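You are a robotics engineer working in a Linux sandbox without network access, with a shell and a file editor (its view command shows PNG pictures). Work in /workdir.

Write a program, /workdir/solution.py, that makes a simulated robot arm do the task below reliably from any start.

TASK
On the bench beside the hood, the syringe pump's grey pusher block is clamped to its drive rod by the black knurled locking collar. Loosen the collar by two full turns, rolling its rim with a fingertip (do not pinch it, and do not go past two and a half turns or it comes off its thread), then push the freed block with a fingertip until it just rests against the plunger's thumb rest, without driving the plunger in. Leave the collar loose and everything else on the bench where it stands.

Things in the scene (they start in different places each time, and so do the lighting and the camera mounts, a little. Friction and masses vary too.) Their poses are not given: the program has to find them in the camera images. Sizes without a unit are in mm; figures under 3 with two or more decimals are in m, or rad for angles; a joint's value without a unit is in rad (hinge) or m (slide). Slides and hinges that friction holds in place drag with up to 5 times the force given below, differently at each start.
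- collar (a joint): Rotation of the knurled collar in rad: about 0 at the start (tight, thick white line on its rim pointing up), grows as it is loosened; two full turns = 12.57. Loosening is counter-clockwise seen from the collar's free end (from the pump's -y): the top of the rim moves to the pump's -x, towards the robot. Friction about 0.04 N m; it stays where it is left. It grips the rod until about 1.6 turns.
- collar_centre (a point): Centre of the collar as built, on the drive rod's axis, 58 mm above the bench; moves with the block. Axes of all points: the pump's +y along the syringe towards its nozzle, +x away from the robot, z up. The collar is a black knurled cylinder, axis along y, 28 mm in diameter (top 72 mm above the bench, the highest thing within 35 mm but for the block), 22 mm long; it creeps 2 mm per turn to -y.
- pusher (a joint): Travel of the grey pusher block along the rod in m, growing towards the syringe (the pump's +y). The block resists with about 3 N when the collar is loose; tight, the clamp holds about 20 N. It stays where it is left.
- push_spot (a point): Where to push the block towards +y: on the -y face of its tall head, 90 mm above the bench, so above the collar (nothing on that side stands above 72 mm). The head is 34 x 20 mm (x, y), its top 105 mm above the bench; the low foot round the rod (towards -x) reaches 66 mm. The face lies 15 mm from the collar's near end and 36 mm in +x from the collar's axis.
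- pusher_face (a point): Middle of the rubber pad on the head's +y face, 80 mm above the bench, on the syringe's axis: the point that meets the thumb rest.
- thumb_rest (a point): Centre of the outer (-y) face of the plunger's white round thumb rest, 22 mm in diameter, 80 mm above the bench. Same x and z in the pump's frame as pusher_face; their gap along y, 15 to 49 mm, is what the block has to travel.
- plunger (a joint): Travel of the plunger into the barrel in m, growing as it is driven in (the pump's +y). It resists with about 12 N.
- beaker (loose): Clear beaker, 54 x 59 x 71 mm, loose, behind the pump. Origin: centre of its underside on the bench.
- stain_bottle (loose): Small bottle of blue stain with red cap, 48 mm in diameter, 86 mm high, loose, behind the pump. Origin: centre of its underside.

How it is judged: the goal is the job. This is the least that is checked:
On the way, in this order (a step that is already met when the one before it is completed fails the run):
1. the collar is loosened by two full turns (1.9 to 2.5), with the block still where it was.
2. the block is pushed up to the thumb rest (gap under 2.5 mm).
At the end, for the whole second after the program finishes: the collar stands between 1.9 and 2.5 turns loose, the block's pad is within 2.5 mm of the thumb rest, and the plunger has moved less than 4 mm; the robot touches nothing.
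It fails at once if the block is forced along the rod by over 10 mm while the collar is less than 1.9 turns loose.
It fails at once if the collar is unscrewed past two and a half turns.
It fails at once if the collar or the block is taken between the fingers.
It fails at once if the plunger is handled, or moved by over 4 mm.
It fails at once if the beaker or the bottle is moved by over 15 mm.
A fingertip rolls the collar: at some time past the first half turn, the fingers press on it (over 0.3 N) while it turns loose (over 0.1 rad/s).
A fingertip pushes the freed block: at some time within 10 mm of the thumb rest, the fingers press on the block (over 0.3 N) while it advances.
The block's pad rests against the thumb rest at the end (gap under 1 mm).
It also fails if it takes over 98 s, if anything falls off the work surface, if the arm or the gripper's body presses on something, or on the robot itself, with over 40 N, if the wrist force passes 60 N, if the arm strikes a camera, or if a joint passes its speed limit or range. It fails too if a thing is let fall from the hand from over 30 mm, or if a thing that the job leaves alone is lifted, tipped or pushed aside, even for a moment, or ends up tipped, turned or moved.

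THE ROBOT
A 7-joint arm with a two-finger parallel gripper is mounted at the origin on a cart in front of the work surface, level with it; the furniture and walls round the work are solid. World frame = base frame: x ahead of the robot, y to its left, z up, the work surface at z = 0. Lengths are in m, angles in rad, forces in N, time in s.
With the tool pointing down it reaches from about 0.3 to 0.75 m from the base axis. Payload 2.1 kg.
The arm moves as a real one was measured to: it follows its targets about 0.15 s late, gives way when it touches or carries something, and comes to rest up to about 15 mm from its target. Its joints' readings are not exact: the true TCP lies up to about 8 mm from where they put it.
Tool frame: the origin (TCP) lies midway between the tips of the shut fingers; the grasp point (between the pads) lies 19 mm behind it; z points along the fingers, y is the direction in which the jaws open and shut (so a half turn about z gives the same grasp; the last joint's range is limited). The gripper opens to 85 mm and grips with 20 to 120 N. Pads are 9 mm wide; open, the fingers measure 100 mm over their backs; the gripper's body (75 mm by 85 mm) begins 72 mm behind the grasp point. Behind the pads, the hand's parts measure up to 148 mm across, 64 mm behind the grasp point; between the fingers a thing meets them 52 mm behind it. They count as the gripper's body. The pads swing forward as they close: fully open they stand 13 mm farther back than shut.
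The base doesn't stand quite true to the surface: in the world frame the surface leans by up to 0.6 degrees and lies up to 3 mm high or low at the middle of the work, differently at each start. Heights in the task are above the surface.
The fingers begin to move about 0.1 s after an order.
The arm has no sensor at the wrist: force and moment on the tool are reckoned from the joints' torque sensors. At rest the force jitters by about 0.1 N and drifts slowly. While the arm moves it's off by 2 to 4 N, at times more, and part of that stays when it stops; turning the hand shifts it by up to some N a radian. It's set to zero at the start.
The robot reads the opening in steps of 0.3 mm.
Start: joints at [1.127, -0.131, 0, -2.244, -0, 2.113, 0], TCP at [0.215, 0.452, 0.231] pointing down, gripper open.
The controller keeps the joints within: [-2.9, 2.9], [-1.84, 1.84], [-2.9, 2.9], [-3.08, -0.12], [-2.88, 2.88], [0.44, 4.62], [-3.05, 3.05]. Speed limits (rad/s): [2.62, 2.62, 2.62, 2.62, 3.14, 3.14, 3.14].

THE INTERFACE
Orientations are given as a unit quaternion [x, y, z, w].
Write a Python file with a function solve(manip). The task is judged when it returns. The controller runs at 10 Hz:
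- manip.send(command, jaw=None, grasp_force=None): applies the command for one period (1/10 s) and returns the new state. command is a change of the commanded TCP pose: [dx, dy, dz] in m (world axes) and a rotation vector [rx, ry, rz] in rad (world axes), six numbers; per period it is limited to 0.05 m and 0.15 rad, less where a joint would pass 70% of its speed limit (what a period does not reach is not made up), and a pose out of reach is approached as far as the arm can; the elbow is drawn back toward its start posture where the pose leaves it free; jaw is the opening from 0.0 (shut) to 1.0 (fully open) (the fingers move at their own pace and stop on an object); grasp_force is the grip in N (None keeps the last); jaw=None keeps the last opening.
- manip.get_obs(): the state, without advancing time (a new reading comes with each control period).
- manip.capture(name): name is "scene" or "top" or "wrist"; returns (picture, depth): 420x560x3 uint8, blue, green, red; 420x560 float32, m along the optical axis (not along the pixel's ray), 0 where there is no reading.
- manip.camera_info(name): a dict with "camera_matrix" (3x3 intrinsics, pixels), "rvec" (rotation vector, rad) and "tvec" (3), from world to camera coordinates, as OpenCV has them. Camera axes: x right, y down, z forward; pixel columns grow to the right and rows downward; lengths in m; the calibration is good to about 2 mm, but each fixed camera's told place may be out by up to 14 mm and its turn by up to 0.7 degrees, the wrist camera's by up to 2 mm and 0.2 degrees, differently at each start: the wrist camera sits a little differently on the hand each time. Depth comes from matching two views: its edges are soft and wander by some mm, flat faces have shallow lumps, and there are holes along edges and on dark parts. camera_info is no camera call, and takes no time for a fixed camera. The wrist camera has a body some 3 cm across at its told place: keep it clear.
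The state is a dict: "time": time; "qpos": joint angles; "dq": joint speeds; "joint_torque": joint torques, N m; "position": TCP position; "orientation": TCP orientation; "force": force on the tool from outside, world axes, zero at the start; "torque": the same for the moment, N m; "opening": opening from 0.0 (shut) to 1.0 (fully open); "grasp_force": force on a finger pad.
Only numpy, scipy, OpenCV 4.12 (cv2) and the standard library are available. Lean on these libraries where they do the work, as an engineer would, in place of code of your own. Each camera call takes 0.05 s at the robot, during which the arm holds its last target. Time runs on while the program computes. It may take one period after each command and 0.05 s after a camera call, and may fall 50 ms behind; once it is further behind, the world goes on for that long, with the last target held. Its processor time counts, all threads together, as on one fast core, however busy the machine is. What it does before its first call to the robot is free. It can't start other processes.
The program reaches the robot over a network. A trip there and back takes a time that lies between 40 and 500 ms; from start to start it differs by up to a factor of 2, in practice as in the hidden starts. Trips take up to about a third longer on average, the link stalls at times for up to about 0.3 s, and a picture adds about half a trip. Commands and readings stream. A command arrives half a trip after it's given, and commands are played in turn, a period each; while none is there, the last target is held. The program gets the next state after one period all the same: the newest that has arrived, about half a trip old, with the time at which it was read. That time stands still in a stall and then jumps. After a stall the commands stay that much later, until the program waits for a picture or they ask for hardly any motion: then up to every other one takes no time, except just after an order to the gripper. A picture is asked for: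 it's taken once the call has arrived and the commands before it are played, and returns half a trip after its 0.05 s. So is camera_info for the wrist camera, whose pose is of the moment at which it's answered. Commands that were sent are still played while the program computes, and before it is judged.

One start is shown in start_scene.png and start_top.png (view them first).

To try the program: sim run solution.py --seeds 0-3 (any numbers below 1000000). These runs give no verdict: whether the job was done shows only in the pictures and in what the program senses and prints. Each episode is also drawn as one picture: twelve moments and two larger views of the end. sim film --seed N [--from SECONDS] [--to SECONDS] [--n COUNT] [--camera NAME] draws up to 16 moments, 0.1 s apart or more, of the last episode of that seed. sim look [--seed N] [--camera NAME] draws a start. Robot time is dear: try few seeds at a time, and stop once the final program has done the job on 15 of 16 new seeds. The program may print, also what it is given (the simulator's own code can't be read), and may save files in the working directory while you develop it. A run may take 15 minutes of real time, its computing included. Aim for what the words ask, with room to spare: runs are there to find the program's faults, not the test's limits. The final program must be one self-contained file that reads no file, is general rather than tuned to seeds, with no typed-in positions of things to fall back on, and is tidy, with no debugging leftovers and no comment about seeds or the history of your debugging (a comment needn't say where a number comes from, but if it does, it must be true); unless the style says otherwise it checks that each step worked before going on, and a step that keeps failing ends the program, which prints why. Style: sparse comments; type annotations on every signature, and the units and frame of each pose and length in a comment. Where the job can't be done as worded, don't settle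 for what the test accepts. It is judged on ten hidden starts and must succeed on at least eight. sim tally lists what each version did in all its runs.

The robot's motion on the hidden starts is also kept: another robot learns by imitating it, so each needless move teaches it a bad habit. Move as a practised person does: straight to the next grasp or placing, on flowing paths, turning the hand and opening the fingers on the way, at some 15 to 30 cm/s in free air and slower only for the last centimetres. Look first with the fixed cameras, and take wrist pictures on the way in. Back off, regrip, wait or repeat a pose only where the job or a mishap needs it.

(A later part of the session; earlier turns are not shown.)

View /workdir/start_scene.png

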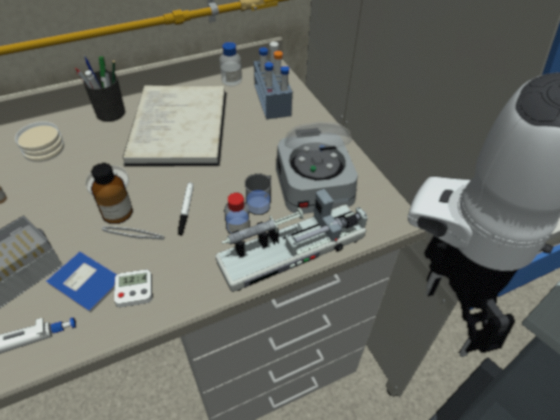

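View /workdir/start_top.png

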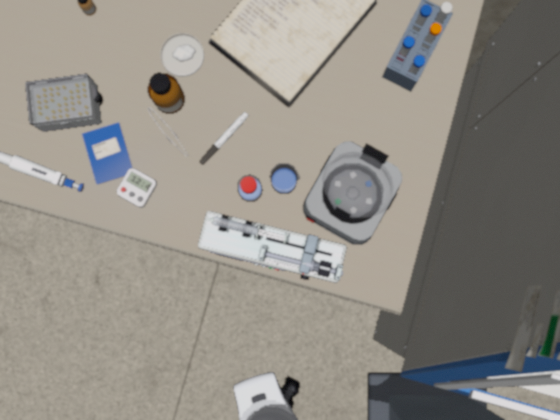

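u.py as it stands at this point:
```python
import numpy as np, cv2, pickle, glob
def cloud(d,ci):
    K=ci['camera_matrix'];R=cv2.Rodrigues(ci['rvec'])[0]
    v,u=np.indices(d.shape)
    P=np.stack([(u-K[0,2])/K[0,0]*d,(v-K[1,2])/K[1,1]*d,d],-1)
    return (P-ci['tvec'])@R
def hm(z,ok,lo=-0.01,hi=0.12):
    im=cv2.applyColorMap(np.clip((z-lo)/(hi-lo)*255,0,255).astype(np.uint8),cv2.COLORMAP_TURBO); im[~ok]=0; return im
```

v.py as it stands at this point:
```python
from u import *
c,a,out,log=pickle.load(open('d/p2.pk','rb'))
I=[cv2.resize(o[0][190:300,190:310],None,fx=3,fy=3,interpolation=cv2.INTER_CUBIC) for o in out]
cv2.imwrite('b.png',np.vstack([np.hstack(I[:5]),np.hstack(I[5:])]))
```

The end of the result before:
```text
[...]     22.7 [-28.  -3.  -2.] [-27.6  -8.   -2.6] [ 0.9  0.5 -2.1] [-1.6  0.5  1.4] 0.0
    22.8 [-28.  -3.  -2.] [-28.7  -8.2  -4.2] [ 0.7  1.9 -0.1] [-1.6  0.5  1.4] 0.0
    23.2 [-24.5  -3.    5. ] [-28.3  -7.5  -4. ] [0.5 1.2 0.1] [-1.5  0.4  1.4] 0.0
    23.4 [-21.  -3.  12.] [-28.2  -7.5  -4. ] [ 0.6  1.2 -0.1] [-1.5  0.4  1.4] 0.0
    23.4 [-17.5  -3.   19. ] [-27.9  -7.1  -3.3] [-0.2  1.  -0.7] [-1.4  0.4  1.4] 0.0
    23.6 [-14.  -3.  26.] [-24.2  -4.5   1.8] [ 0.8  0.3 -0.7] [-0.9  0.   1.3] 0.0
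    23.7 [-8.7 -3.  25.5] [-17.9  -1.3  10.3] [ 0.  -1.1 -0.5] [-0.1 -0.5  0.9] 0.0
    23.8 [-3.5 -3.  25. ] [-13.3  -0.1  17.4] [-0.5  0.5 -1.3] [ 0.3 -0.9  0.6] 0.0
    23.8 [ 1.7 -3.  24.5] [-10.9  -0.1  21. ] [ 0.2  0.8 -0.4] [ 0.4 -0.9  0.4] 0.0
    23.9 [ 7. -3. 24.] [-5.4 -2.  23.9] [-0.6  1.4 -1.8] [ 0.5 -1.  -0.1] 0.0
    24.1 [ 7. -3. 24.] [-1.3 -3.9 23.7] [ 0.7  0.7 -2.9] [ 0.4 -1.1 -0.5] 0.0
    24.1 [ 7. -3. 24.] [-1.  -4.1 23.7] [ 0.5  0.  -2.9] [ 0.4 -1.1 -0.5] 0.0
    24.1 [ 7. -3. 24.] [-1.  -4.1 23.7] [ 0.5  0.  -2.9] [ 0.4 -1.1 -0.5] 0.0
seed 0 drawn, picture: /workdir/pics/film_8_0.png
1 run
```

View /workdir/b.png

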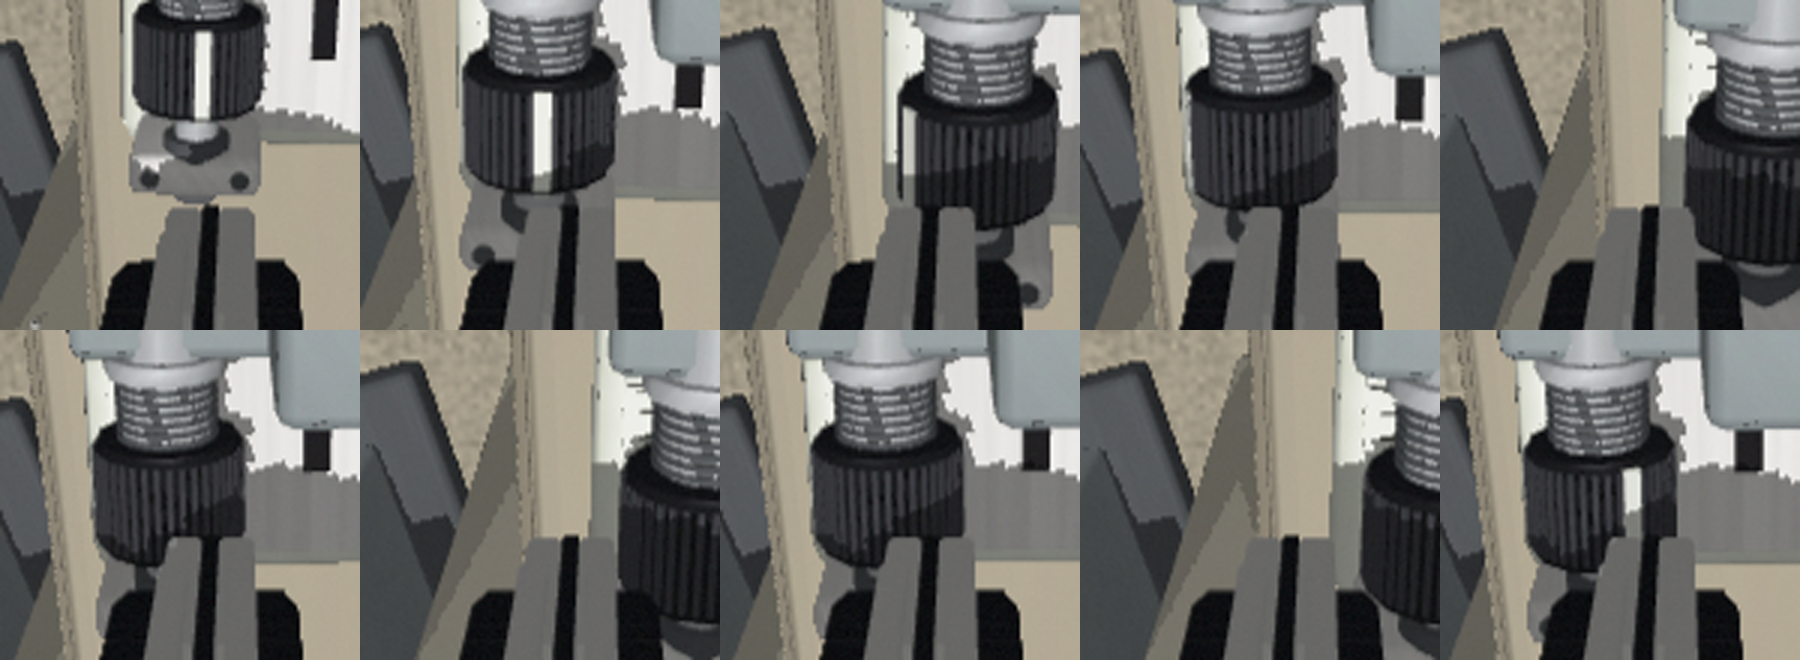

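```bash
cd /workdir; cat > v.py <<'E'
from u import *
from scipy.spatial.transform import Rotation as Ro
np.set_printoptions(precision=2,suppress=True,linewidth=200)
c,a,out,log=pickle.load(open('d/p2.pk','rb'));R=Ro.from_euler('z',a).as_matrix()
C=np.array([(p-c)@R*1e3 for p,o in log]);P=np.array([(o['position']-c)@R*1e3 for p,o in log]);F=np.array([o['force']@R for p,o in log])
E=np.roll(C,2,0)*.5+np.roll(C,3,0)*.5-P
m=(E[:,2]<-6)&(P[:,0]>-8);m[:48]=0
print(np.linalg.lstsq(np.c_[E[m],np.ones(m.sum())],-F[m],rcond=None)[0].T,F[46])
print(np.c_[C,P][28:47])
im,d,ci,o=out[0]
cv2.imwrite('a.png',np.hstack([im,out[1][0]]))
E
python3 v.py
```

View /workdir/pics/film_8_0.png

```text
[[ 0.48  0.07 -0.09 -2.54]
 [-0.17  0.55 -0.05  8.21]
 [ 0.16  0.06  0.7  -3.25]] [ 0.65 -9.2  -0.12]
[[ -6.23 -10.2   60.19 -22.27 -11.12  58.77]
 [ -2.64 -10.45  60.13 -14.92 -11.21  58.49]
 [ -0.42 -10.6   60.09  -8.76 -11.31  58.22]
 [  0.34 -10.65  60.08  -4.02 -11.54  58.03]
 [  0.34 -10.65  60.08  -0.58 -11.73  57.92]
 [  0.34 -10.65  60.08   1.56 -11.86  57.85]
 [  0.34 -10.65  60.08   2.45 -11.92  57.79]
 [  0.34 -10.65  60.08   2.57 -11.96  57.8 ]
 [  1.29  -9.56  54.93   2.57 -12.01  57.8 ]
 [  2.24  -8.47  49.77   2.55 -12.    57.78]
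 [  3.2   -7.37  44.62   2.42 -12.22  56.45]
 [  4.15  -6.28  39.46   2.1  -13.11  51.72]
 [  5.1   -5.19  34.31   1.71 -14.16  46.3 ]
 [  6.05  -4.09  29.15   1.45 -15.06  40.19]
 [  7.    -3.    24.     1.83 -14.89  35.7 ]
 [  7.    -3.    24.     2.69 -14.04  31.31]
 [  7.    -3.    24.     3.7  -13.    26.33]
 [  7.    -3.    24.     4.54 -12.1   22.03]
 [  7.    -3.    24.     4.93 -11.44  21.32]]
```

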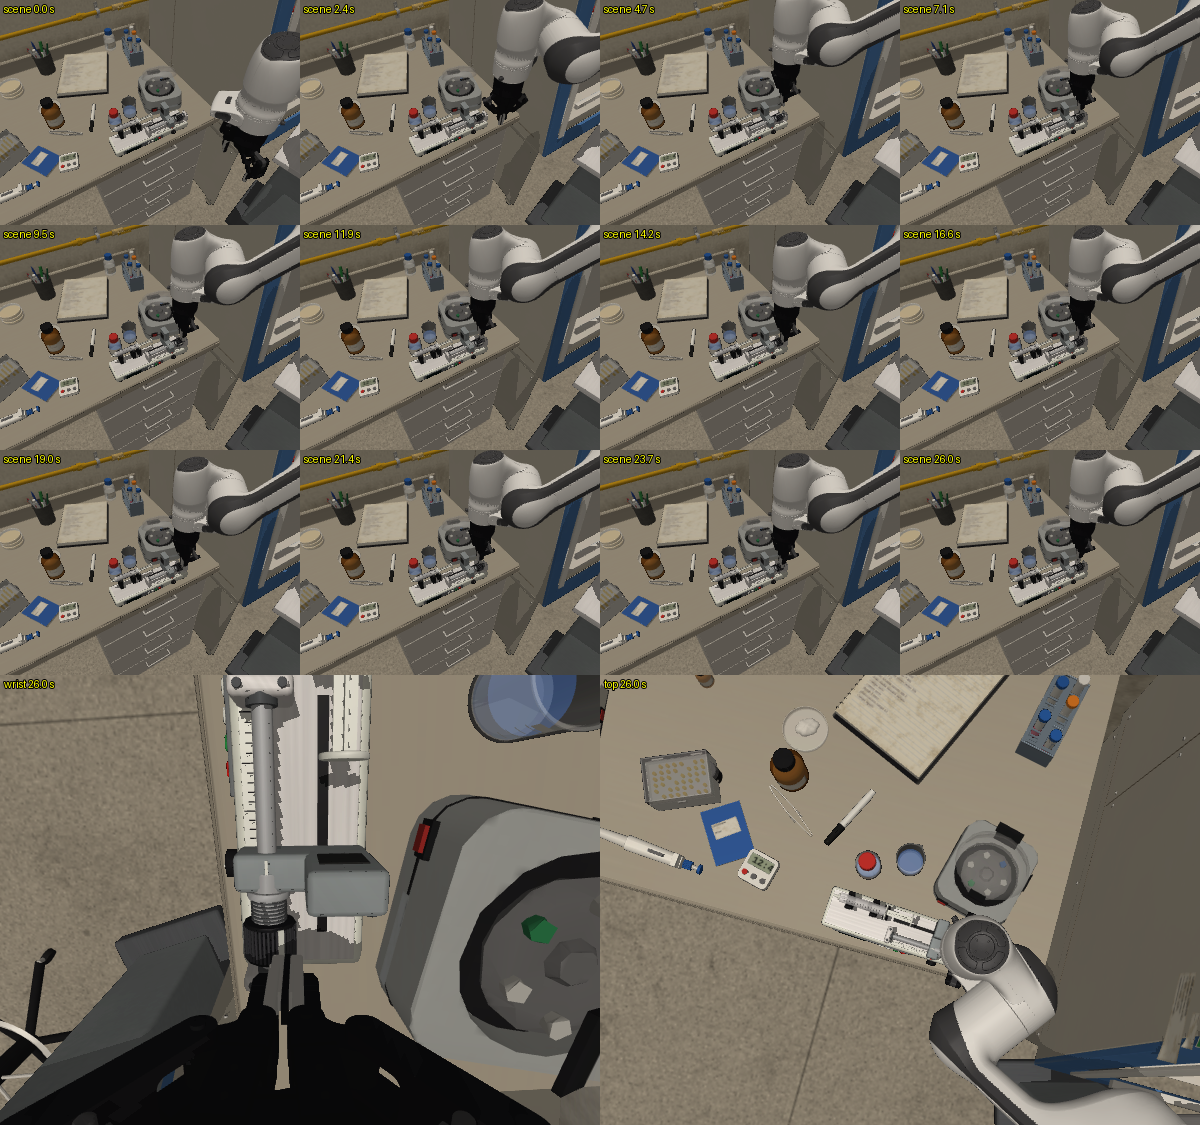

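```bash
cd /workdir; cat > solution.py <<'E'
"""Roll a syringe pump's locking collar loose with the shut fingertips, then push its block up to the plunger.

World and tool frame: m. Pump frame: mm, origin at the tight collar's centre, +y towards the nozzle,
+x away from the robot, z up. The collar's angle is in degrees and grows as it is loosened.
"""
from dataclasses import dataclass
from typing import Any

import cv2
import numpy as np
from numpy.typing import ArrayLike
from scipy import ndimage
from scipy.interpolate import BPoly
from scipy.spatial.transform import Rotation

PERIOD = 0.1  # s
LAG = 3  # periods from a command to its reading
TURN_STEP = 0.145  # rad per period

# The pump, mm in the pump frame.
BENCH_Z = -58.0
COLLAR_RADIUS = 14.0
COLLAR_PITCH = 2.0  # per turn
HEAD_TOP = np.array([36.0, 36.0, 47.0])  # centre of the head's top
PUSH_SPOT = np.array([36.0, 26.0, 32.0])
PAD_Y = 46.0
THUMB_REST_HALF = 1.2  # half its thickness

# The fingertips, mm in the pump frame.
TIP_HALF_Y = 4.5
STROKE = 20.0  # longest roll, along x
STROKE_Y = -2.0  # from the collar's middle
HOVER_Z = 24.0

# The collar, degrees.
ANGLES = np.arange(-40.0, 1100.0)
GOAL_ANGLE = 742.0
DONE_ANGLE = 720.0
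LINE_WINDOW = 58.0  # the line is read up to this far from the top


class StepFailed(Exception):
    pass


@dataclass
class Pump:
    origin: np.ndarray  # m, world
    yaw: float  # rad about world z

    @property
    def axes(self) -> Rotation:
        return Rotation.from_euler("z", self.yaw)

    def to_world(self, points: ArrayLike) -> np.ndarray:
        """mm, pump frame -> m, world."""
        return self.origin + np.asarray(points) @ self.axes.as_matrix().T / 1e3

    def from_world(self, points: np.ndarray) -> np.ndarray:
        """m, world -> mm, pump frame."""
        return (points - self.origin) @ self.axes.as_matrix() * 1e3

    def hand(self, lean: float = 0.0) -> Rotation:
        """World orientation of the tool: down, camera on the +y side, tips leading to +y by `lean` rad."""
        return self.axes * Rotation.from_euler("xzx", [np.pi, -np.pi / 2, lean])


@dataclass
class View:
    grey: np.ndarray
    depth: np.ndarray  # m along the optical axis
    matrix: np.ndarray
    turn: Rotation  # camera to world
    place: np.ndarray  # m, world

    def cloud(self) -> np.ndarray:
        """Depth readings as points, m, world."""
        v, u = np.nonzero(self.depth)
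        rays = np.c_[u, v, np.ones(len(u))] @ (self.turn.as_matrix() @ np.linalg.inv(self.matrix)).T
        return self.place + rays * self.depth[v, u, None]

    def brightness(self, points: np.ndarray) -> np.ndarray:
        """Grey level at an array of points, m, world."""
        u, v, w = np.moveaxis((points - self.place) @ self.turn.as_matrix() @ self.matrix.T, -1, 0)
        return ndimage.map_coordinates(self.grey, [v / w, u / w], output=float, order=1)


class Robot:
    """Keeps the commanded pose and the readings so far; the fingers stay shut."""

    def __init__(self, manip: Any) -> None:
        self.manip = manip
        self.states = [manip.get_obs()]
        self.target = self.position.copy()  # commanded TCP, m, world
        self.target_turn = self.orientation
        turn, place = self.camera_pose(info := manip.camera_info("wrist"))
        self.wrist_matrix = info["camera_matrix"]
        self.wrist_turn = self.orientation.inv() * turn
        self.wrist_place = self.orientation.inv().apply(place - self.position)  # m, tool frame

    @property
    def position(self) -> np.ndarray:
        """Measured TCP, m, world."""
        return np.array(self.states[-1]["position"])

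    @property
    def orientation(self) -> Rotation:
        """Measured, tool to world."""
        return Rotation.from_quat(self.states[-1]["orientation"])

    @staticmethod
    def camera_pose(info: dict) -> tuple[Rotation, np.ndarray]:
        """Camera-to-world turn and place, m, world."""
        turn = Rotation.from_rotvec(np.ravel(info["rvec"])).inv()
        return turn, -turn.apply(np.ravel(info["tvec"]))

    def look(self, name: str = "wrist") -> View:
        picture, depth = self.manip.capture(name)
        self.states.append(self.manip.get_obs())
        grey = cv2.cvtColor(picture, cv2.COLOR_BGR2GRAY)
        if name == "wrist":
            place = self.position + self.orientation.apply(self.wrist_place)
            return View(grey, depth, self.wrist_matrix, self.orientation * self.wrist_turn, place)
        info = self.manip.camera_info(name)
        return View(grey, depth, info["camera_matrix"], *self.camera_pose(info))

    def step(self, target: np.ndarray, turn: Rotation | None = None) -> None:
        """Command a TCP pose (m, world) for one period."""
        turn = self.target_turn if turn is None else turn
        command = np.r_[target - self.target, (turn * self.target_turn.inv()).as_rotvec()]
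        self.states.append(self.manip.send(command, jaw=0.0, grasp_force=120.0))
        self.target, self.target_turn = target, turn

    def guarded_step(self, target: np.ndarray) -> None:
        """A step in contact (m, world): the target is held while the link brings no new reading."""
        self.step(target)
        for _ in range(10):
            if self.states[-1]["time"] - self.states[-2]["time"] > 0.3 * PERIOD:
                return
            self.step(target)

    def glide(self, path: np.ndarray, periods: int, turn: Rotation | None = None) -> None:
        """Follow the Bezier curve with control points `path` (m, world), turning the hand on the way."""
        start_turn = self.target_turn
        swing = np.zeros(3) if turn is None else (turn * start_turn.inv()).as_rotvec()
        periods = max(periods, int(np.linalg.norm(swing) / TURN_STEP) + 4)
        count = np.arange(1, periods + 1)
        speed = np.minimum(np.minimum(count, count[::-1]), 4)
        curve = BPoly(np.vstack([self.target, path])[:, None], [0, 1])
        for share in np.cumsum(speed) / speed.sum():
            self.step(curve(share), Rotation.from_rotvec(share * swing) * start_turn)


def points_in(points: np.ndarray, low: ArrayLike, high: ArrayLike, what: str) -> np.ndarray:
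    """The points inside a box (mm, pump frame) that should hold `what`."""
    found = points[((points > low) & (points < high)).all(axis=1)]
    if len(found) < 15:
        raise StepFailed(f"cannot see {what}")
    return found


def pump_cloud(view: View, pump: Pump) -> np.ndarray:
    """Depth points round the pump's drive, mm, pump frame."""
    return points_in(pump.from_world(view.cloud()), [-50, -80, -85], [110, 150, 80], "the pump")


def find_pump(view: View) -> Pump:
    """Rough pump frame from above: an 80 x 280 mm slab on the bench, with the head as its highest part."""
    points = view.cloud()  # m, world, as are all lengths here
    points = points[(np.abs(points[:, 2] - 0.125) < 0.175) & (np.hypot(points[:, 0], points[:, 1]) < 1.0)]
    counts, edges = np.histogram(points[:, 2], 70)
    bench = np.median(points[np.abs(points[:, 2] - edges[counts.argmax()]) < 0.015, 2])
    cell, half = 0.004, 40
    corner = points[:, :2].min(axis=0) - half * cell
    cells = np.round((points[:, :2] - corner) / cell).astype(int)
    heights = np.zeros(cells.max(axis=0) + half, np.float32)
    heights[tuple(cells.T)] = np.clip(points[:, 2] - bench, 0.0, 0.035)
    gx, gy = np.mgrid[-half:half + 1, -half:half + 1] * cell
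    matches = []
    for yaw in np.radians(np.arange(-50, 51, 2)):
        x, y = np.abs(gx * np.cos(yaw) + gy * np.sin(yaw)), np.abs(gy * np.cos(yaw) - gx * np.sin(yaw))
        slab = (x < 0.04) & (y < 0.14)
        margin = (x < 0.055) & (y < 0.155) & ~slab
        template = (slab / slab.sum() - margin / margin.sum()).astype(np.float32)
        _, relief, _, at = cv2.minMaxLoc(cv2.matchTemplate(heights, template, cv2.TM_CCORR))
        matches.append((relief, yaw, at[::-1]))
    relief, yaw, at = max(matches)
    if relief < 0.018:
        raise StepFailed("cannot find the pump on the bench")
    body = Pump(np.r_[corner + np.add(at, half) * cell, bench], yaw)
    drive = points_in(body.from_world(points), [-20, -125, 50], [38, -10, 125], "the block")  # mm, slab's frame
    head = np.median(drive[np.argsort(-drive[:, 2])[:80]], axis=0)
    return Pump(body.to_world([*(head - HEAD_TOP)[:2], -BENCH_Z]), yaw)


def refine_pump(view: View, pump: Pump) -> Pump:
    """Pump frame from a wrist view of the head's top, the drive rod and the head's +y face."""
    points = pump_cloud(view, pump)  # mm, pump frame, as are all lengths here
    world = pump.to_world(points)
    bench = np.median(points_in(points, [-50, -80, -85], [110, 150, -38], "the bench")[:, 2])
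    head = HEAD_TOP + [0, 0, bench - BENCH_Z]
    for reach in ([45, 45, 5], [24, 17, 3]):
        head = np.median(points_in(points, head - reach, head + reach, "the block's head"), axis=0)
    pump = Pump(pump.to_world(head - HEAD_TOP), pump.yaw)
    for _ in range(2):
        rod = points_in(pump.from_world(world), [-13, 52, -2], [13, 95, 10], "the drive rod")
        slope, offset = np.polyfit(rod[:, 1], rod[:, 0], 1)
        pump = Pump(pump.to_world([offset, 0, 0]), pump.yaw - slope)
    pump = Pump(pump.to_world([0, block_travel(pump.from_world(world), 0.0), 0]), pump.yaw)
    shift = collar_shift(view, pump, 0.0)
    return Pump(pump.to_world([shift, 0, 0]), pump.yaw + shift / np.mean(rod[:, 1]))


def block_travel(points: np.ndarray, expected: float) -> float:
    """How far the block has moved along +y; all in mm, pump frame."""
    y = PAD_Y + expected
    return float(np.median(points_in(points, [23, y - 9, 34], [49, y + 9, 43], "the block's face")[:, 1])) - PAD_Y


def thumb_rest_gap(points: np.ndarray, travel: float) -> float:
    """Gap along y between the pad and the thumb rest; all in mm, pump frame."""
    y = PAD_Y + travel
    rim = points_in(points, [28, y + 3.5, 29], [44, PAD_Y + 56, 38], "the thumb rest")[:, 1]
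    return float(np.median(rim[rim < np.percentile(rim, 15) + 4])) - THUMB_REST_HALF - y


def collar_shift(view: View, pump: Pump, collar_y: float) -> float:
    """x of the dark outline of the collar, whose middle lies at `collar_y`; mm, pump frame."""
    pitch = 0.25
    x, y = np.meshgrid(np.arange(-24, 24.1, pitch), collar_y + np.arange(-2, 8))
    grey = view.brightness(pump.to_world(np.stack([x, y, np.zeros_like(x)], axis=-1)))
    profile = np.clip(grey, 45, 100).mean(axis=0)
    edge = np.r_[np.ones(6), -np.ones(6)]
    outline = np.r_[edge, np.zeros(round(2 * COLLAR_RADIUS / pitch) - len(edge)), -edge]
    return float(x[0, np.argmax(np.correlate(profile, outline, "valid")) + len(outline) // 2])


def fingertip_shift(view: View, robot: Robot) -> np.ndarray:
    """Sideways offset (m, world) of the pads' dark seam in the picture from where the told mount puts it."""
    y, z = np.meshgrid(np.linspace(-0.005, 0.005, 41), np.linspace(-0.024, -0.010, 8))  # m, tool frame
    seam = np.stack([np.full_like(y, -TIP_HALF_Y / 1e3), y, z], axis=-1)
    profile = view.brightness(robot.position + seam @ robot.orientation.as_matrix().T).mean(axis=0)
    return robot.orientation.apply([0, y[0, np.argmin(ndimage.gaussian_filter1d(profile, 4))], 0])


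def line_angle(view: View, pump: Pump, collar_y: float) -> float | None:
    """Degrees from the top to the white line, None if out of sight; `collar_y` in mm, pump frame."""
    angles = np.arange(-LINE_WINDOW - 8, LINE_WINDOW + 9)
    angle, y = np.meshgrid(np.radians(angles), collar_y + np.arange(3.0, 8.1, 0.5))
    x = collar_shift(view, pump, collar_y) - COLLAR_RADIUS * np.sin(angle)
    rim = np.median(view.brightness(pump.to_world(np.stack([x, y, COLLAR_RADIUS * np.cos(angle)], axis=-1))), axis=0)
    rim = ndimage.grey_opening(rim, 9, mode="constant")  # removes the knurl's narrow highlights
    if rim.max() < max(70.0, 1.7 * np.median(rim)):
        return None
    runs, _ = ndimage.label(rim > (rim.max() + np.median(rim)) / 2)
    return float(angles[runs == runs[rim.argmax()]].mean())


class CollarAngle:
    """Histogram filter on the collar's angle: strokes advance it, sightings of the line pin it down."""

    def __init__(self) -> None:
        self.belief = np.exp(-0.5 * (ANGLES / 15) ** 2)

    @property
    def value(self) -> float:
        return float(ANGLES[self.belief.argmax()])

    def advance(self, rolled: float) -> None:
        """The fingertip covered `rolled` degrees of rim, and may have slipped."""
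        turns = np.arange(-200, 201)
        gripped = np.exp(-0.5 * ((turns - rolled) / 12) ** 2)
        slipped = 0.02 * ((turns > -10) & (turns < rolled))
        self.belief = np.convolve(self.belief, gripped + slipped, "same")

    def observe(self, line: float | None) -> None:
        apart = np.abs((ANGLES - (line or 0.0) + 180) % 360 - 180)
        if line is None:
            self.belief *= np.where(apart < LINE_WINDOW - 5, 0.002, 1.0)
        else:
            self.belief *= np.exp(-0.5 * (apart / 3) ** 2) + 1e-5
        self.belief /= self.belief.sum()


class Roller:
    """Strokes over the collar's top. The arm is a spring: it presses by aiming below the rim and
    pulls by aiming ahead of the fingertip. All lengths in mm, pump frame."""

    def __init__(self, robot: Robot, pump: Pump) -> None:
        self.robot, self.pump = robot, pump
        self.press = 8.0  # aim below the rim before any pull
        self.lead = 8.0  # aim ahead that kept the collar turning
        self.bias = np.zeros(3)  # aim that makes up for where the arm comes to rest

    def stroke(self, length: float, y: float) -> float:
        """Roll `length` of rim along the line `y` and swing back above the start; returns the degrees covered."""
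        robot, pump = self.robot, self.pump
        first = len(robot.states) - 1
        aim = pump.from_world(robot.target)
        for z in np.linspace(aim[2], COLLAR_RADIUS - self.press, 5)[1:]:
            robot.guarded_step(pump.to_world([aim[0], aim[1], z]))
        aims, tips = [aim[0]] * LAG, [pump.from_world(robot.position)] * 2
        landing, pull, speed = tips[0], 0.0, 2.4  # speed in mm per period
        for count in range(40):
            tip = tips[-1]
            if count <= 2:
                landing = tip
            end = max(landing[0] - length, -STROKE / 2)
            coasting = np.clip(1.5 * (tips[-3][0] - tip[0]), 0, LAG * speed) if count > 2 else 0.0
            if tip[0] - coasting < end + speed / 2 and count > 2:
                break
            if np.linalg.norm(robot.states[-1]["force"] - robot.states[first]["force"]) > 45:
                break
            aims.append(aims[-1] - np.clip(self.lead - (aims[0] - aims[-1]), speed, 2 * speed))
            pull = max(pull, min(aims[0] - aims[-1], self.lead), tip[0] - aims[-LAG])
            # Pulling also loads the arm's spring towards +y, which would drag the freed block.
            robot.guarded_step(pump.to_world([aims[-1], landing[1] - 0.2 * pull, COLLAR_RADIUS - self.press - 0.6 * pull]))
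            tips.append(pump.from_world(robot.position))
        self.lead = float(np.clip(tips[-1][0] - aims[-LAG - 1], 5, 35))
        self.bias[:2] = np.clip(self.bias[:2] + 0.6 * ([STROKE / 2, y] - landing[:2]), -7, 7)
        lifted = pump.to_world([end, landing[1], COLLAR_RADIUS + 5])
        for target in np.linspace(robot.target, lifted, 4)[1:]:
            robot.step(target)
        start = np.array([STROKE / 2, y, HOVER_Z]) + self.bias
        for share, z in ((0.1, 2), (0.4, 4), (0.75, 3), (0.95, 1), (1.0, 0)):
            robot.step(pump.to_world([end + share * (start[0] - end), start[1], HOVER_Z + z]))
        free = robot.states[first]["force"][2]
        touched = [pump.from_world(s["position"])[0] for s in robot.states[first:] if s["force"][2] > free + 4]
        if not touched:
            raise StepFailed("the fingertip did not meet the collar")
        return float(np.degrees((touched[0] - touched[-1]) / COLLAR_RADIUS))


def approach(robot: Robot) -> Pump:
    """Bring the fingertips above the start of the first stroke."""
    pump = find_pump(robot.look("top"))
    robot.glide(pump.to_world([[-60, -12, 85], [0, -12, 62]]), 15, pump.hand())
    robot.step(robot.target)
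    pump = refine_pump(robot.look(), pump)
    robot.glide(pump.to_world([STROKE / 2, STROKE_Y, HOVER_Z]), 6, pump.hand())
    robot.step(robot.target)
    return pump


def loosen_collar(robot: Robot, pump: Pump, view: View) -> View:
    """Stroke until the white line has come round twice; returns the last wrist view."""
    roller, angle = Roller(robot, pump), CollarAngle()
    line = line_angle(view, pump, 0.0)
    if line is None:
        raise StepFailed("cannot see the collar's white line")
    angle.observe(line)
    travel = collar_y = 0.0  # mm, pump frame
    slips = 0
    while line is None or angle.value < DONE_ANGLE:
        before = angle.value
        if before > GOAL_ANGLE:
            raise StepFailed("lost sight of the collar's line; turning on could take it off its thread")
        if slips > 4 or robot.states[-1]["time"] > 80:
            raise StepFailed(f"the collar keeps slipping at {before / 360:.2f} turns")
        left = np.radians(GOAL_ANGLE - before) * COLLAR_RADIUS  # mm of rim
        rolled = roller.stroke(STROKE if left > 2 * STROKE else left / np.ceil(left / STROKE - 0.1), collar_y + STROKE_Y)
        angle.advance(rolled)
        view = robot.look()
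        travel = block_travel(pump_cloud(view, pump), travel)
        collar_y = travel - COLLAR_PITCH * angle.value / 360
        line = line_angle(view, pump, collar_y)
        angle.observe(line)
        if angle.value - before < max(0.6 * rolled, 10):
            slips += 1
            roller.press += 4
    if angle.value > DONE_ANGLE + 90:
        raise StepFailed(f"the collar went too far: {angle.value / 360:.2f} turns")
    print(f"collar loosened by {angle.value / 360:.2f} turns")
    return view


def push_block(robot: Robot, pump: Pump, view: View) -> None:
    """Push the head until it stalls on the thumb rest, then withdraw. All lengths in mm, pump frame."""
    points = pump_cloud(view, pump)
    travel = block_travel(points, 0.0)
    gap = thumb_rest_gap(points, travel)
    touch = PUSH_SPOT + [0, travel - TIP_HALF_Y, 0]
    robot.glide(pump.to_world([touch + [-8, -22, 4], touch + [0, -18, 1], touch + [0, -5, 1]]), 7, pump.hand(0.1))
    aim = pump.from_world(robot.target)
    free = robot.states[-1]["force"]

    def advance(step: float) -> float:
        """Aim `step` mm farther along +y; returns the fingertip's y."""
        if np.linalg.norm(robot.states[-1]["force"] - free) > 28 or aim[1] - pump.from_world(robot.position)[1] > 60:
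            raise StepFailed("the block does not slide")
        aim[1] += step
        robot.guarded_step(pump.to_world(aim))
        return float(pump.from_world(robot.position)[1])

    while advance(3.0) < touch[1] + gap - 13:
        pass
    points = pump_cloud(robot.look(), pump)
    tips = [pump.from_world(robot.position)[1]]
    end = tips[0] + thumb_rest_gap(points, block_travel(points, travel + tips[0] - touch[1]))
    while tips[-1] < end + 2.0:
        tips.append(advance(1.3))
        if len(tips) > 5 and tips[-1] > end - 1.5 and tips[-1] - tips[-5] < 0.9:
            break
    robot.glide(pump.to_world([[aim[0], end - 20, aim[2]], [aim[0], end - 20, aim[2]], [aim[0], end - 18, aim[2] + 30]]), 9)
    robot.step(robot.target)
    robot.look()
    print(f"end {end:.1f} first {touch[1] + gap:.1f} tip {tips[-1]:.1f}")


def solve(manip: Any) -> None:
    robot = Robot(manip)
    try:
        pump = approach(robot)
        view = robot.look()
        shift = fingertip_shift(view, robot)
        robot.wrist_place -= robot.orientation.inv().apply(shift)
        view.place -= shift
        pump = refine_pump(view, pump)
        view = loosen_collar(robot, pump, view)
        push_block(robot, pump, view)
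    except StepFailed as reason:
        print(f"stopped: {reason}")
E
cat > hook.py <<'E'

import pickle, time, traceback
np.set_printoptions(precision=1,suppress=True,linewidth=200)
_L=[];_M={}
def _wrap(n):
    f=globals()[n]
    def g(*a):
        r=f(*a);_L.append((n,a if n in('line_angle','refine_pump') else None,r));return r
    globals()[n]=g
for _n in ('find_pump','refine_pump','block_travel','thumb_rest_gap','collar_shift','line_angle'):_wrap(_n)
_st=Roller.stroke
def _s(self,l,y):
    r=_st(self,l,y);_L.append(('stroke',(l,y,self.lead,self.press,self.bias.copy()),r));return r
Roller.stroke=_s
_ob=CollarAngle.observe
def _o(self,l):
    _ob(self,l);_L.append(('angle',None,self.value))
CollarAngle.observe=_o
class _W:
    def __init__(s,m):s.m=m;s.p=m.get_obs()['position'].copy()
    def get_obs(s):return s.m.get_obs()
    def camera_info(s,n):r=s.m.camera_info(n);_L.append(('info',n,r));return r
    def capture(s,n):r=s.m.capture(n);_L.append(('cap',r,s.m.get_obs()));return r
    def send(s,c,**k):o=s.m.send(c,**k);s.p=s.p+c[:3];_L.append(('send',s.p,o));return o
_solve=solve
def solve(m):
    try:_solve(_W(m))
    except Exception:print(traceback.format_exc())
    tag='%05d'%(abs(m.camera_info('top')['tvec'][0])*1e7%1e5);print('log',tag)
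    pickle.dump([(n,[vars(x) if isinstance(x,(Pump,View)) else x for x in a] if isinstance(a,tuple) else a,vars(r) if isinstance(r,Pump) else r) for n,a,r in _L],open(f'd/r{tag}.pk','wb'))
E
cat > go.sh <<'E'
cat solution.py hook.py > dev.py; sim run dev.py --seeds $1 | tee last.txt
E
cat > an.py <<'E'
import sys,pickle,re
from solution import *
np.set_printoptions(precision=1,suppress=True,linewidth=200)
def load(t):
    L=pickle.load(open(f'd/r{t}.pk','rb'));return L,Pump(**[r for n,a,r in L if n.endswith('_pump')][-1])
def tags():return re.findall(r'log (\d+)',open('last.txt').read())
if __name__=='__main__':
  if len(sys.argv)>2:
    L,p=load(sys.argv[1]);f0=[r for n,a,r in L if n=='cap'][2]['force']
    for n,a,r in L:
        if n in('send','cap') and float(sys.argv[2])<=r['time']<=float(sys.argv[3]):print('%.2f'%r['time'],p.from_world(a) if n=='send' else 'cap',p.from_world(r['position']),p.axes.inv().apply(r['force']-f0))
  else:
    rows=[]
    for t in sys.argv[1:] or tags():
        L,p=load(t);print('\n==',t,np.degrees(p.yaw),p.origin*1e3)
        for n,a,r in L:
            if n.endswith('_pump'):print(n,p.from_world(r['origin']),'%.1f'%np.degrees(r['yaw']-p.yaw))
            elif n=='stroke':print('stroke',np.array(a[:4]),a[4][:2],'%.0f'%r,end=' ')
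            elif n=='cap':print('t%.1f'%r['time'],end=' ')
            elif n not in('send','info'):print(n[:6],r if r is None else round(r,1),end='\n' if n=='angle' else ' ')
        C=[a[0] for n,a,r in L if n=='cap'][2:]
        I=[cv2.resize(c[185:285,200:300],None,fx=1.4,fy=1.4) for c in C][-14:];rows.append(np.hstack(I+[I[0]*0]*(14-len(I))))
    cv2.imwrite('a.png',np.vstack(rows))
E
sh go.sh 0-2; python3 an.py
```

View /workdir/a.png

```text
seed 0: ran (37.94 s, 0.14 s of it while the program computed)
  peaks (forces smoothed over 0.04 s; joint_speed as a share of its limit): {'wrist_N': 36.24, 'joint_speed': 0.42}
  printed:
    collar loosened by 2.05 turns
    end 67.0 first 62.8 tip 69.3
    log 66225
seed 1: ran (32.5 s, 0.09 s of it while the program computed)
  peaks (forces smoothed over 0.04 s; joint_speed as a share of its limit): {'wrist_N': 25.32, 'joint_speed': 0.4}
  printed:
    collar loosened by 2.14 turns
    end 48.5 first 44.9 tip 51.5
    log 73169
seed 2: ran (30.84 s, 0.09 s of it while the program computed)
  peaks (forces smoothed over 0.04 s; joint_speed as a share of its limit): {'wrist_N': 47.5, 'joint_speed': 0.42}
  printed:
    stopped: the collar keeps slipping at 0.51 turns
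    log 22893
seed 0 drawn, picture: /workdir/pics/film_11_0.png
seed 1 drawn, picture: /workdir/pics/film_11_1.png
seed 2 drawn, picture: /workdir/pics/film_11_2.png
3 run

== 66225 -17.160898329903045 [465.9 366.3 164.2]
t0.3 find_pump [-0.7  4.8 -7.9] -0.8
t3.1 block_ -0.4 collar 0.2 refine_pump [ 1.5 -0.5  1.4] -1.8
t4.0 block_ -2.4 collar 0.0 refine_pump [0. 0. 0.] 0.0
collar 0.0 line_a -3.5 angle -3.0
stroke [20.  -2.  26.1  8. ] [-1.3  4.4] 86 t7.5 block_ -1.9 collar 1.5 line_a None angle 82.0
stroke [20.  -4.4 15.   8. ] [-0.5  1.5] 105 t9.9 block_ -1.2 collar -1.0 line_a None angle 187.0
stroke [20.  -4.3  9.3  8. ] [0.9 2.1] 89 t12.3 block_ -1.8 collar -1.2 line_a 59.0 angle 60.0
stroke [20.  -5.3 19.8 12. ] [0.5 1.6] 104 t15.3 block_ -1.8 collar 0.2 line_a 7.0 angle 367.0
stroke [20.  -4.7 20.6 12. ] [0.3 2.9] 102 t18.1 block_ -1.7 collar 1.0 line_a None angle 468.0
stroke [20.  -6.3 21.7 12. ] [0.1 2. ] 104 t20.9 block_ -1.2 collar 0.2 line_a None angle 572.0
stroke [20.  -6.4 19.9 12. ] [0.1 2.6] 87 t23.7 block_ -1.6 collar 0.5 line_a None angle 659.0
stroke [20.3 -7.2 23.6 12. ] [0.1 2.3] 87 t26.8 block_ -0.7 collar 0.8 line_a -51.0 angle 669.0
stroke [17.8 -6.8 24.6 16. ] [0.3 2.8] 114 t30.0 block_ -0.2 collar 0.2 line_a 18.5 angle 739.0
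block_ -0.2 thumb_ 41.5 t33.0 block_ 39.0 thumb_ 6.9 t36.6 
== 73169 -12.391314871463594 [477.2 419.1 162.7]
t0.2 find_pump [-15.3  13.9 -15.4] -1.6
t3.0 block_ -1.9 collar -0.8 refine_pump [-0.5 -1.4  1. ] -1.1
t3.9 block_ -2.3 collar -0.5 refine_pump [0. 0. 0.] 0.0
collar 0.0 line_a -0.5 angle 0.0
stroke [20.  -2.   7.4  8. ] [1.3 5. ] 95 t6.4 block_ -3.0 collar 3.2 line_a None angle 94.0
stroke [20.  -5.5 10.5  8. ] [1.1 0.2] 99 t9.2 block_ -1.3 collar 0.5 line_a None angle 193.0
stroke [20.  -4.4 10.3  8. ] [1.2 2.3] 96 t11.8 block_ -2.3 collar 2.0 line_a None angle 289.0
stroke [20.  -5.9 15.   8. ] [0.3 1.3] 96 t14.6 block_ -1.5 collar 1.0 line_a 13.5 angle 374.0
stroke [20.  -5.6 12.5  8. ] [0.4 2.3] 123 t17.2 block_ -1.6 collar 1.8 line_a None angle 497.0
stroke [20.  -6.4 15.1  8. ] [0.2 1.8] 101 t19.8 block_ -1.3 collar 1.5 line_a None angle 598.0
stroke [17.6 -6.6 13.6  8. ] [0.2 2. ] 102 t22.3 block_ -1.2 collar 1.0 line_a -35.0 angle 685.0
stroke [13.9 -7.1 14.2  8. ] [0.5 1.7] 82 t24.7 block_ -1.3 collar 1.0 line_a 50.0 angle 770.0
block_ -1.3 thumb_ 24.7 t27.2 block_ 17.2 thumb_ 10.2 t31.2 
== 22893 -16.901913505426236 [465.7 374.1 159.4]
t0.2 find_pump [1.4 6.2 9.2] -1.1
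t3.0 block_ -0.8 collar 0.0 refine_pump [ 1.9 -0.3  1.9] -1.6
t3.9 block_ -2.4 collar 0.0 refine_pump [0. 0. 0.] 0.0
collar 0.0 line_a 4.5 angle 4.0
stroke [20. -2. 35.  8.] [-2.   4.3] 14 t8.1 block_ -1.0 collar 2.0 line_a 9.5 angle 10.0
stroke [20.  -3.1 27.2 12. ] [-2.6  3.1] 109 t10.7 block_ -0.9 collar 0.5 line_a None angle 119.0
stroke [20.  -3.6 12.2 12. ] [-0.4  2.6] 73 t12.8 block_ -1.4 collar 1.0 line_a None angle 191.0
stroke [20.  -4.5 13.5 12. ] [0.5 2.1] 90 t15.5 block_ -1.2 collar 1.0 line_a None angle 281.0
stroke [20.  -4.7 21.9 12. ] [0.4 2.5] 72 t18.8 block_ -0.8 collar 1.0 line_a None angle 307.0
stroke [20.  -4.8 35.  16. ] [0.1 2.5] -36 t22.7 block_ -2.4 collar 2.8 line_a None angle 258.0
stroke [20.  -5.8 35.  20. ] [-2.8  3.2] -28 t26.3 block_ -1.8 collar 0.8 line_a None angle 227.0
stroke [20.  -5.1 35.  24. ] [-3.7  4.3] -43 t29.5 block_ -2.4 collar 1.5 line_a None angle 182.0
```

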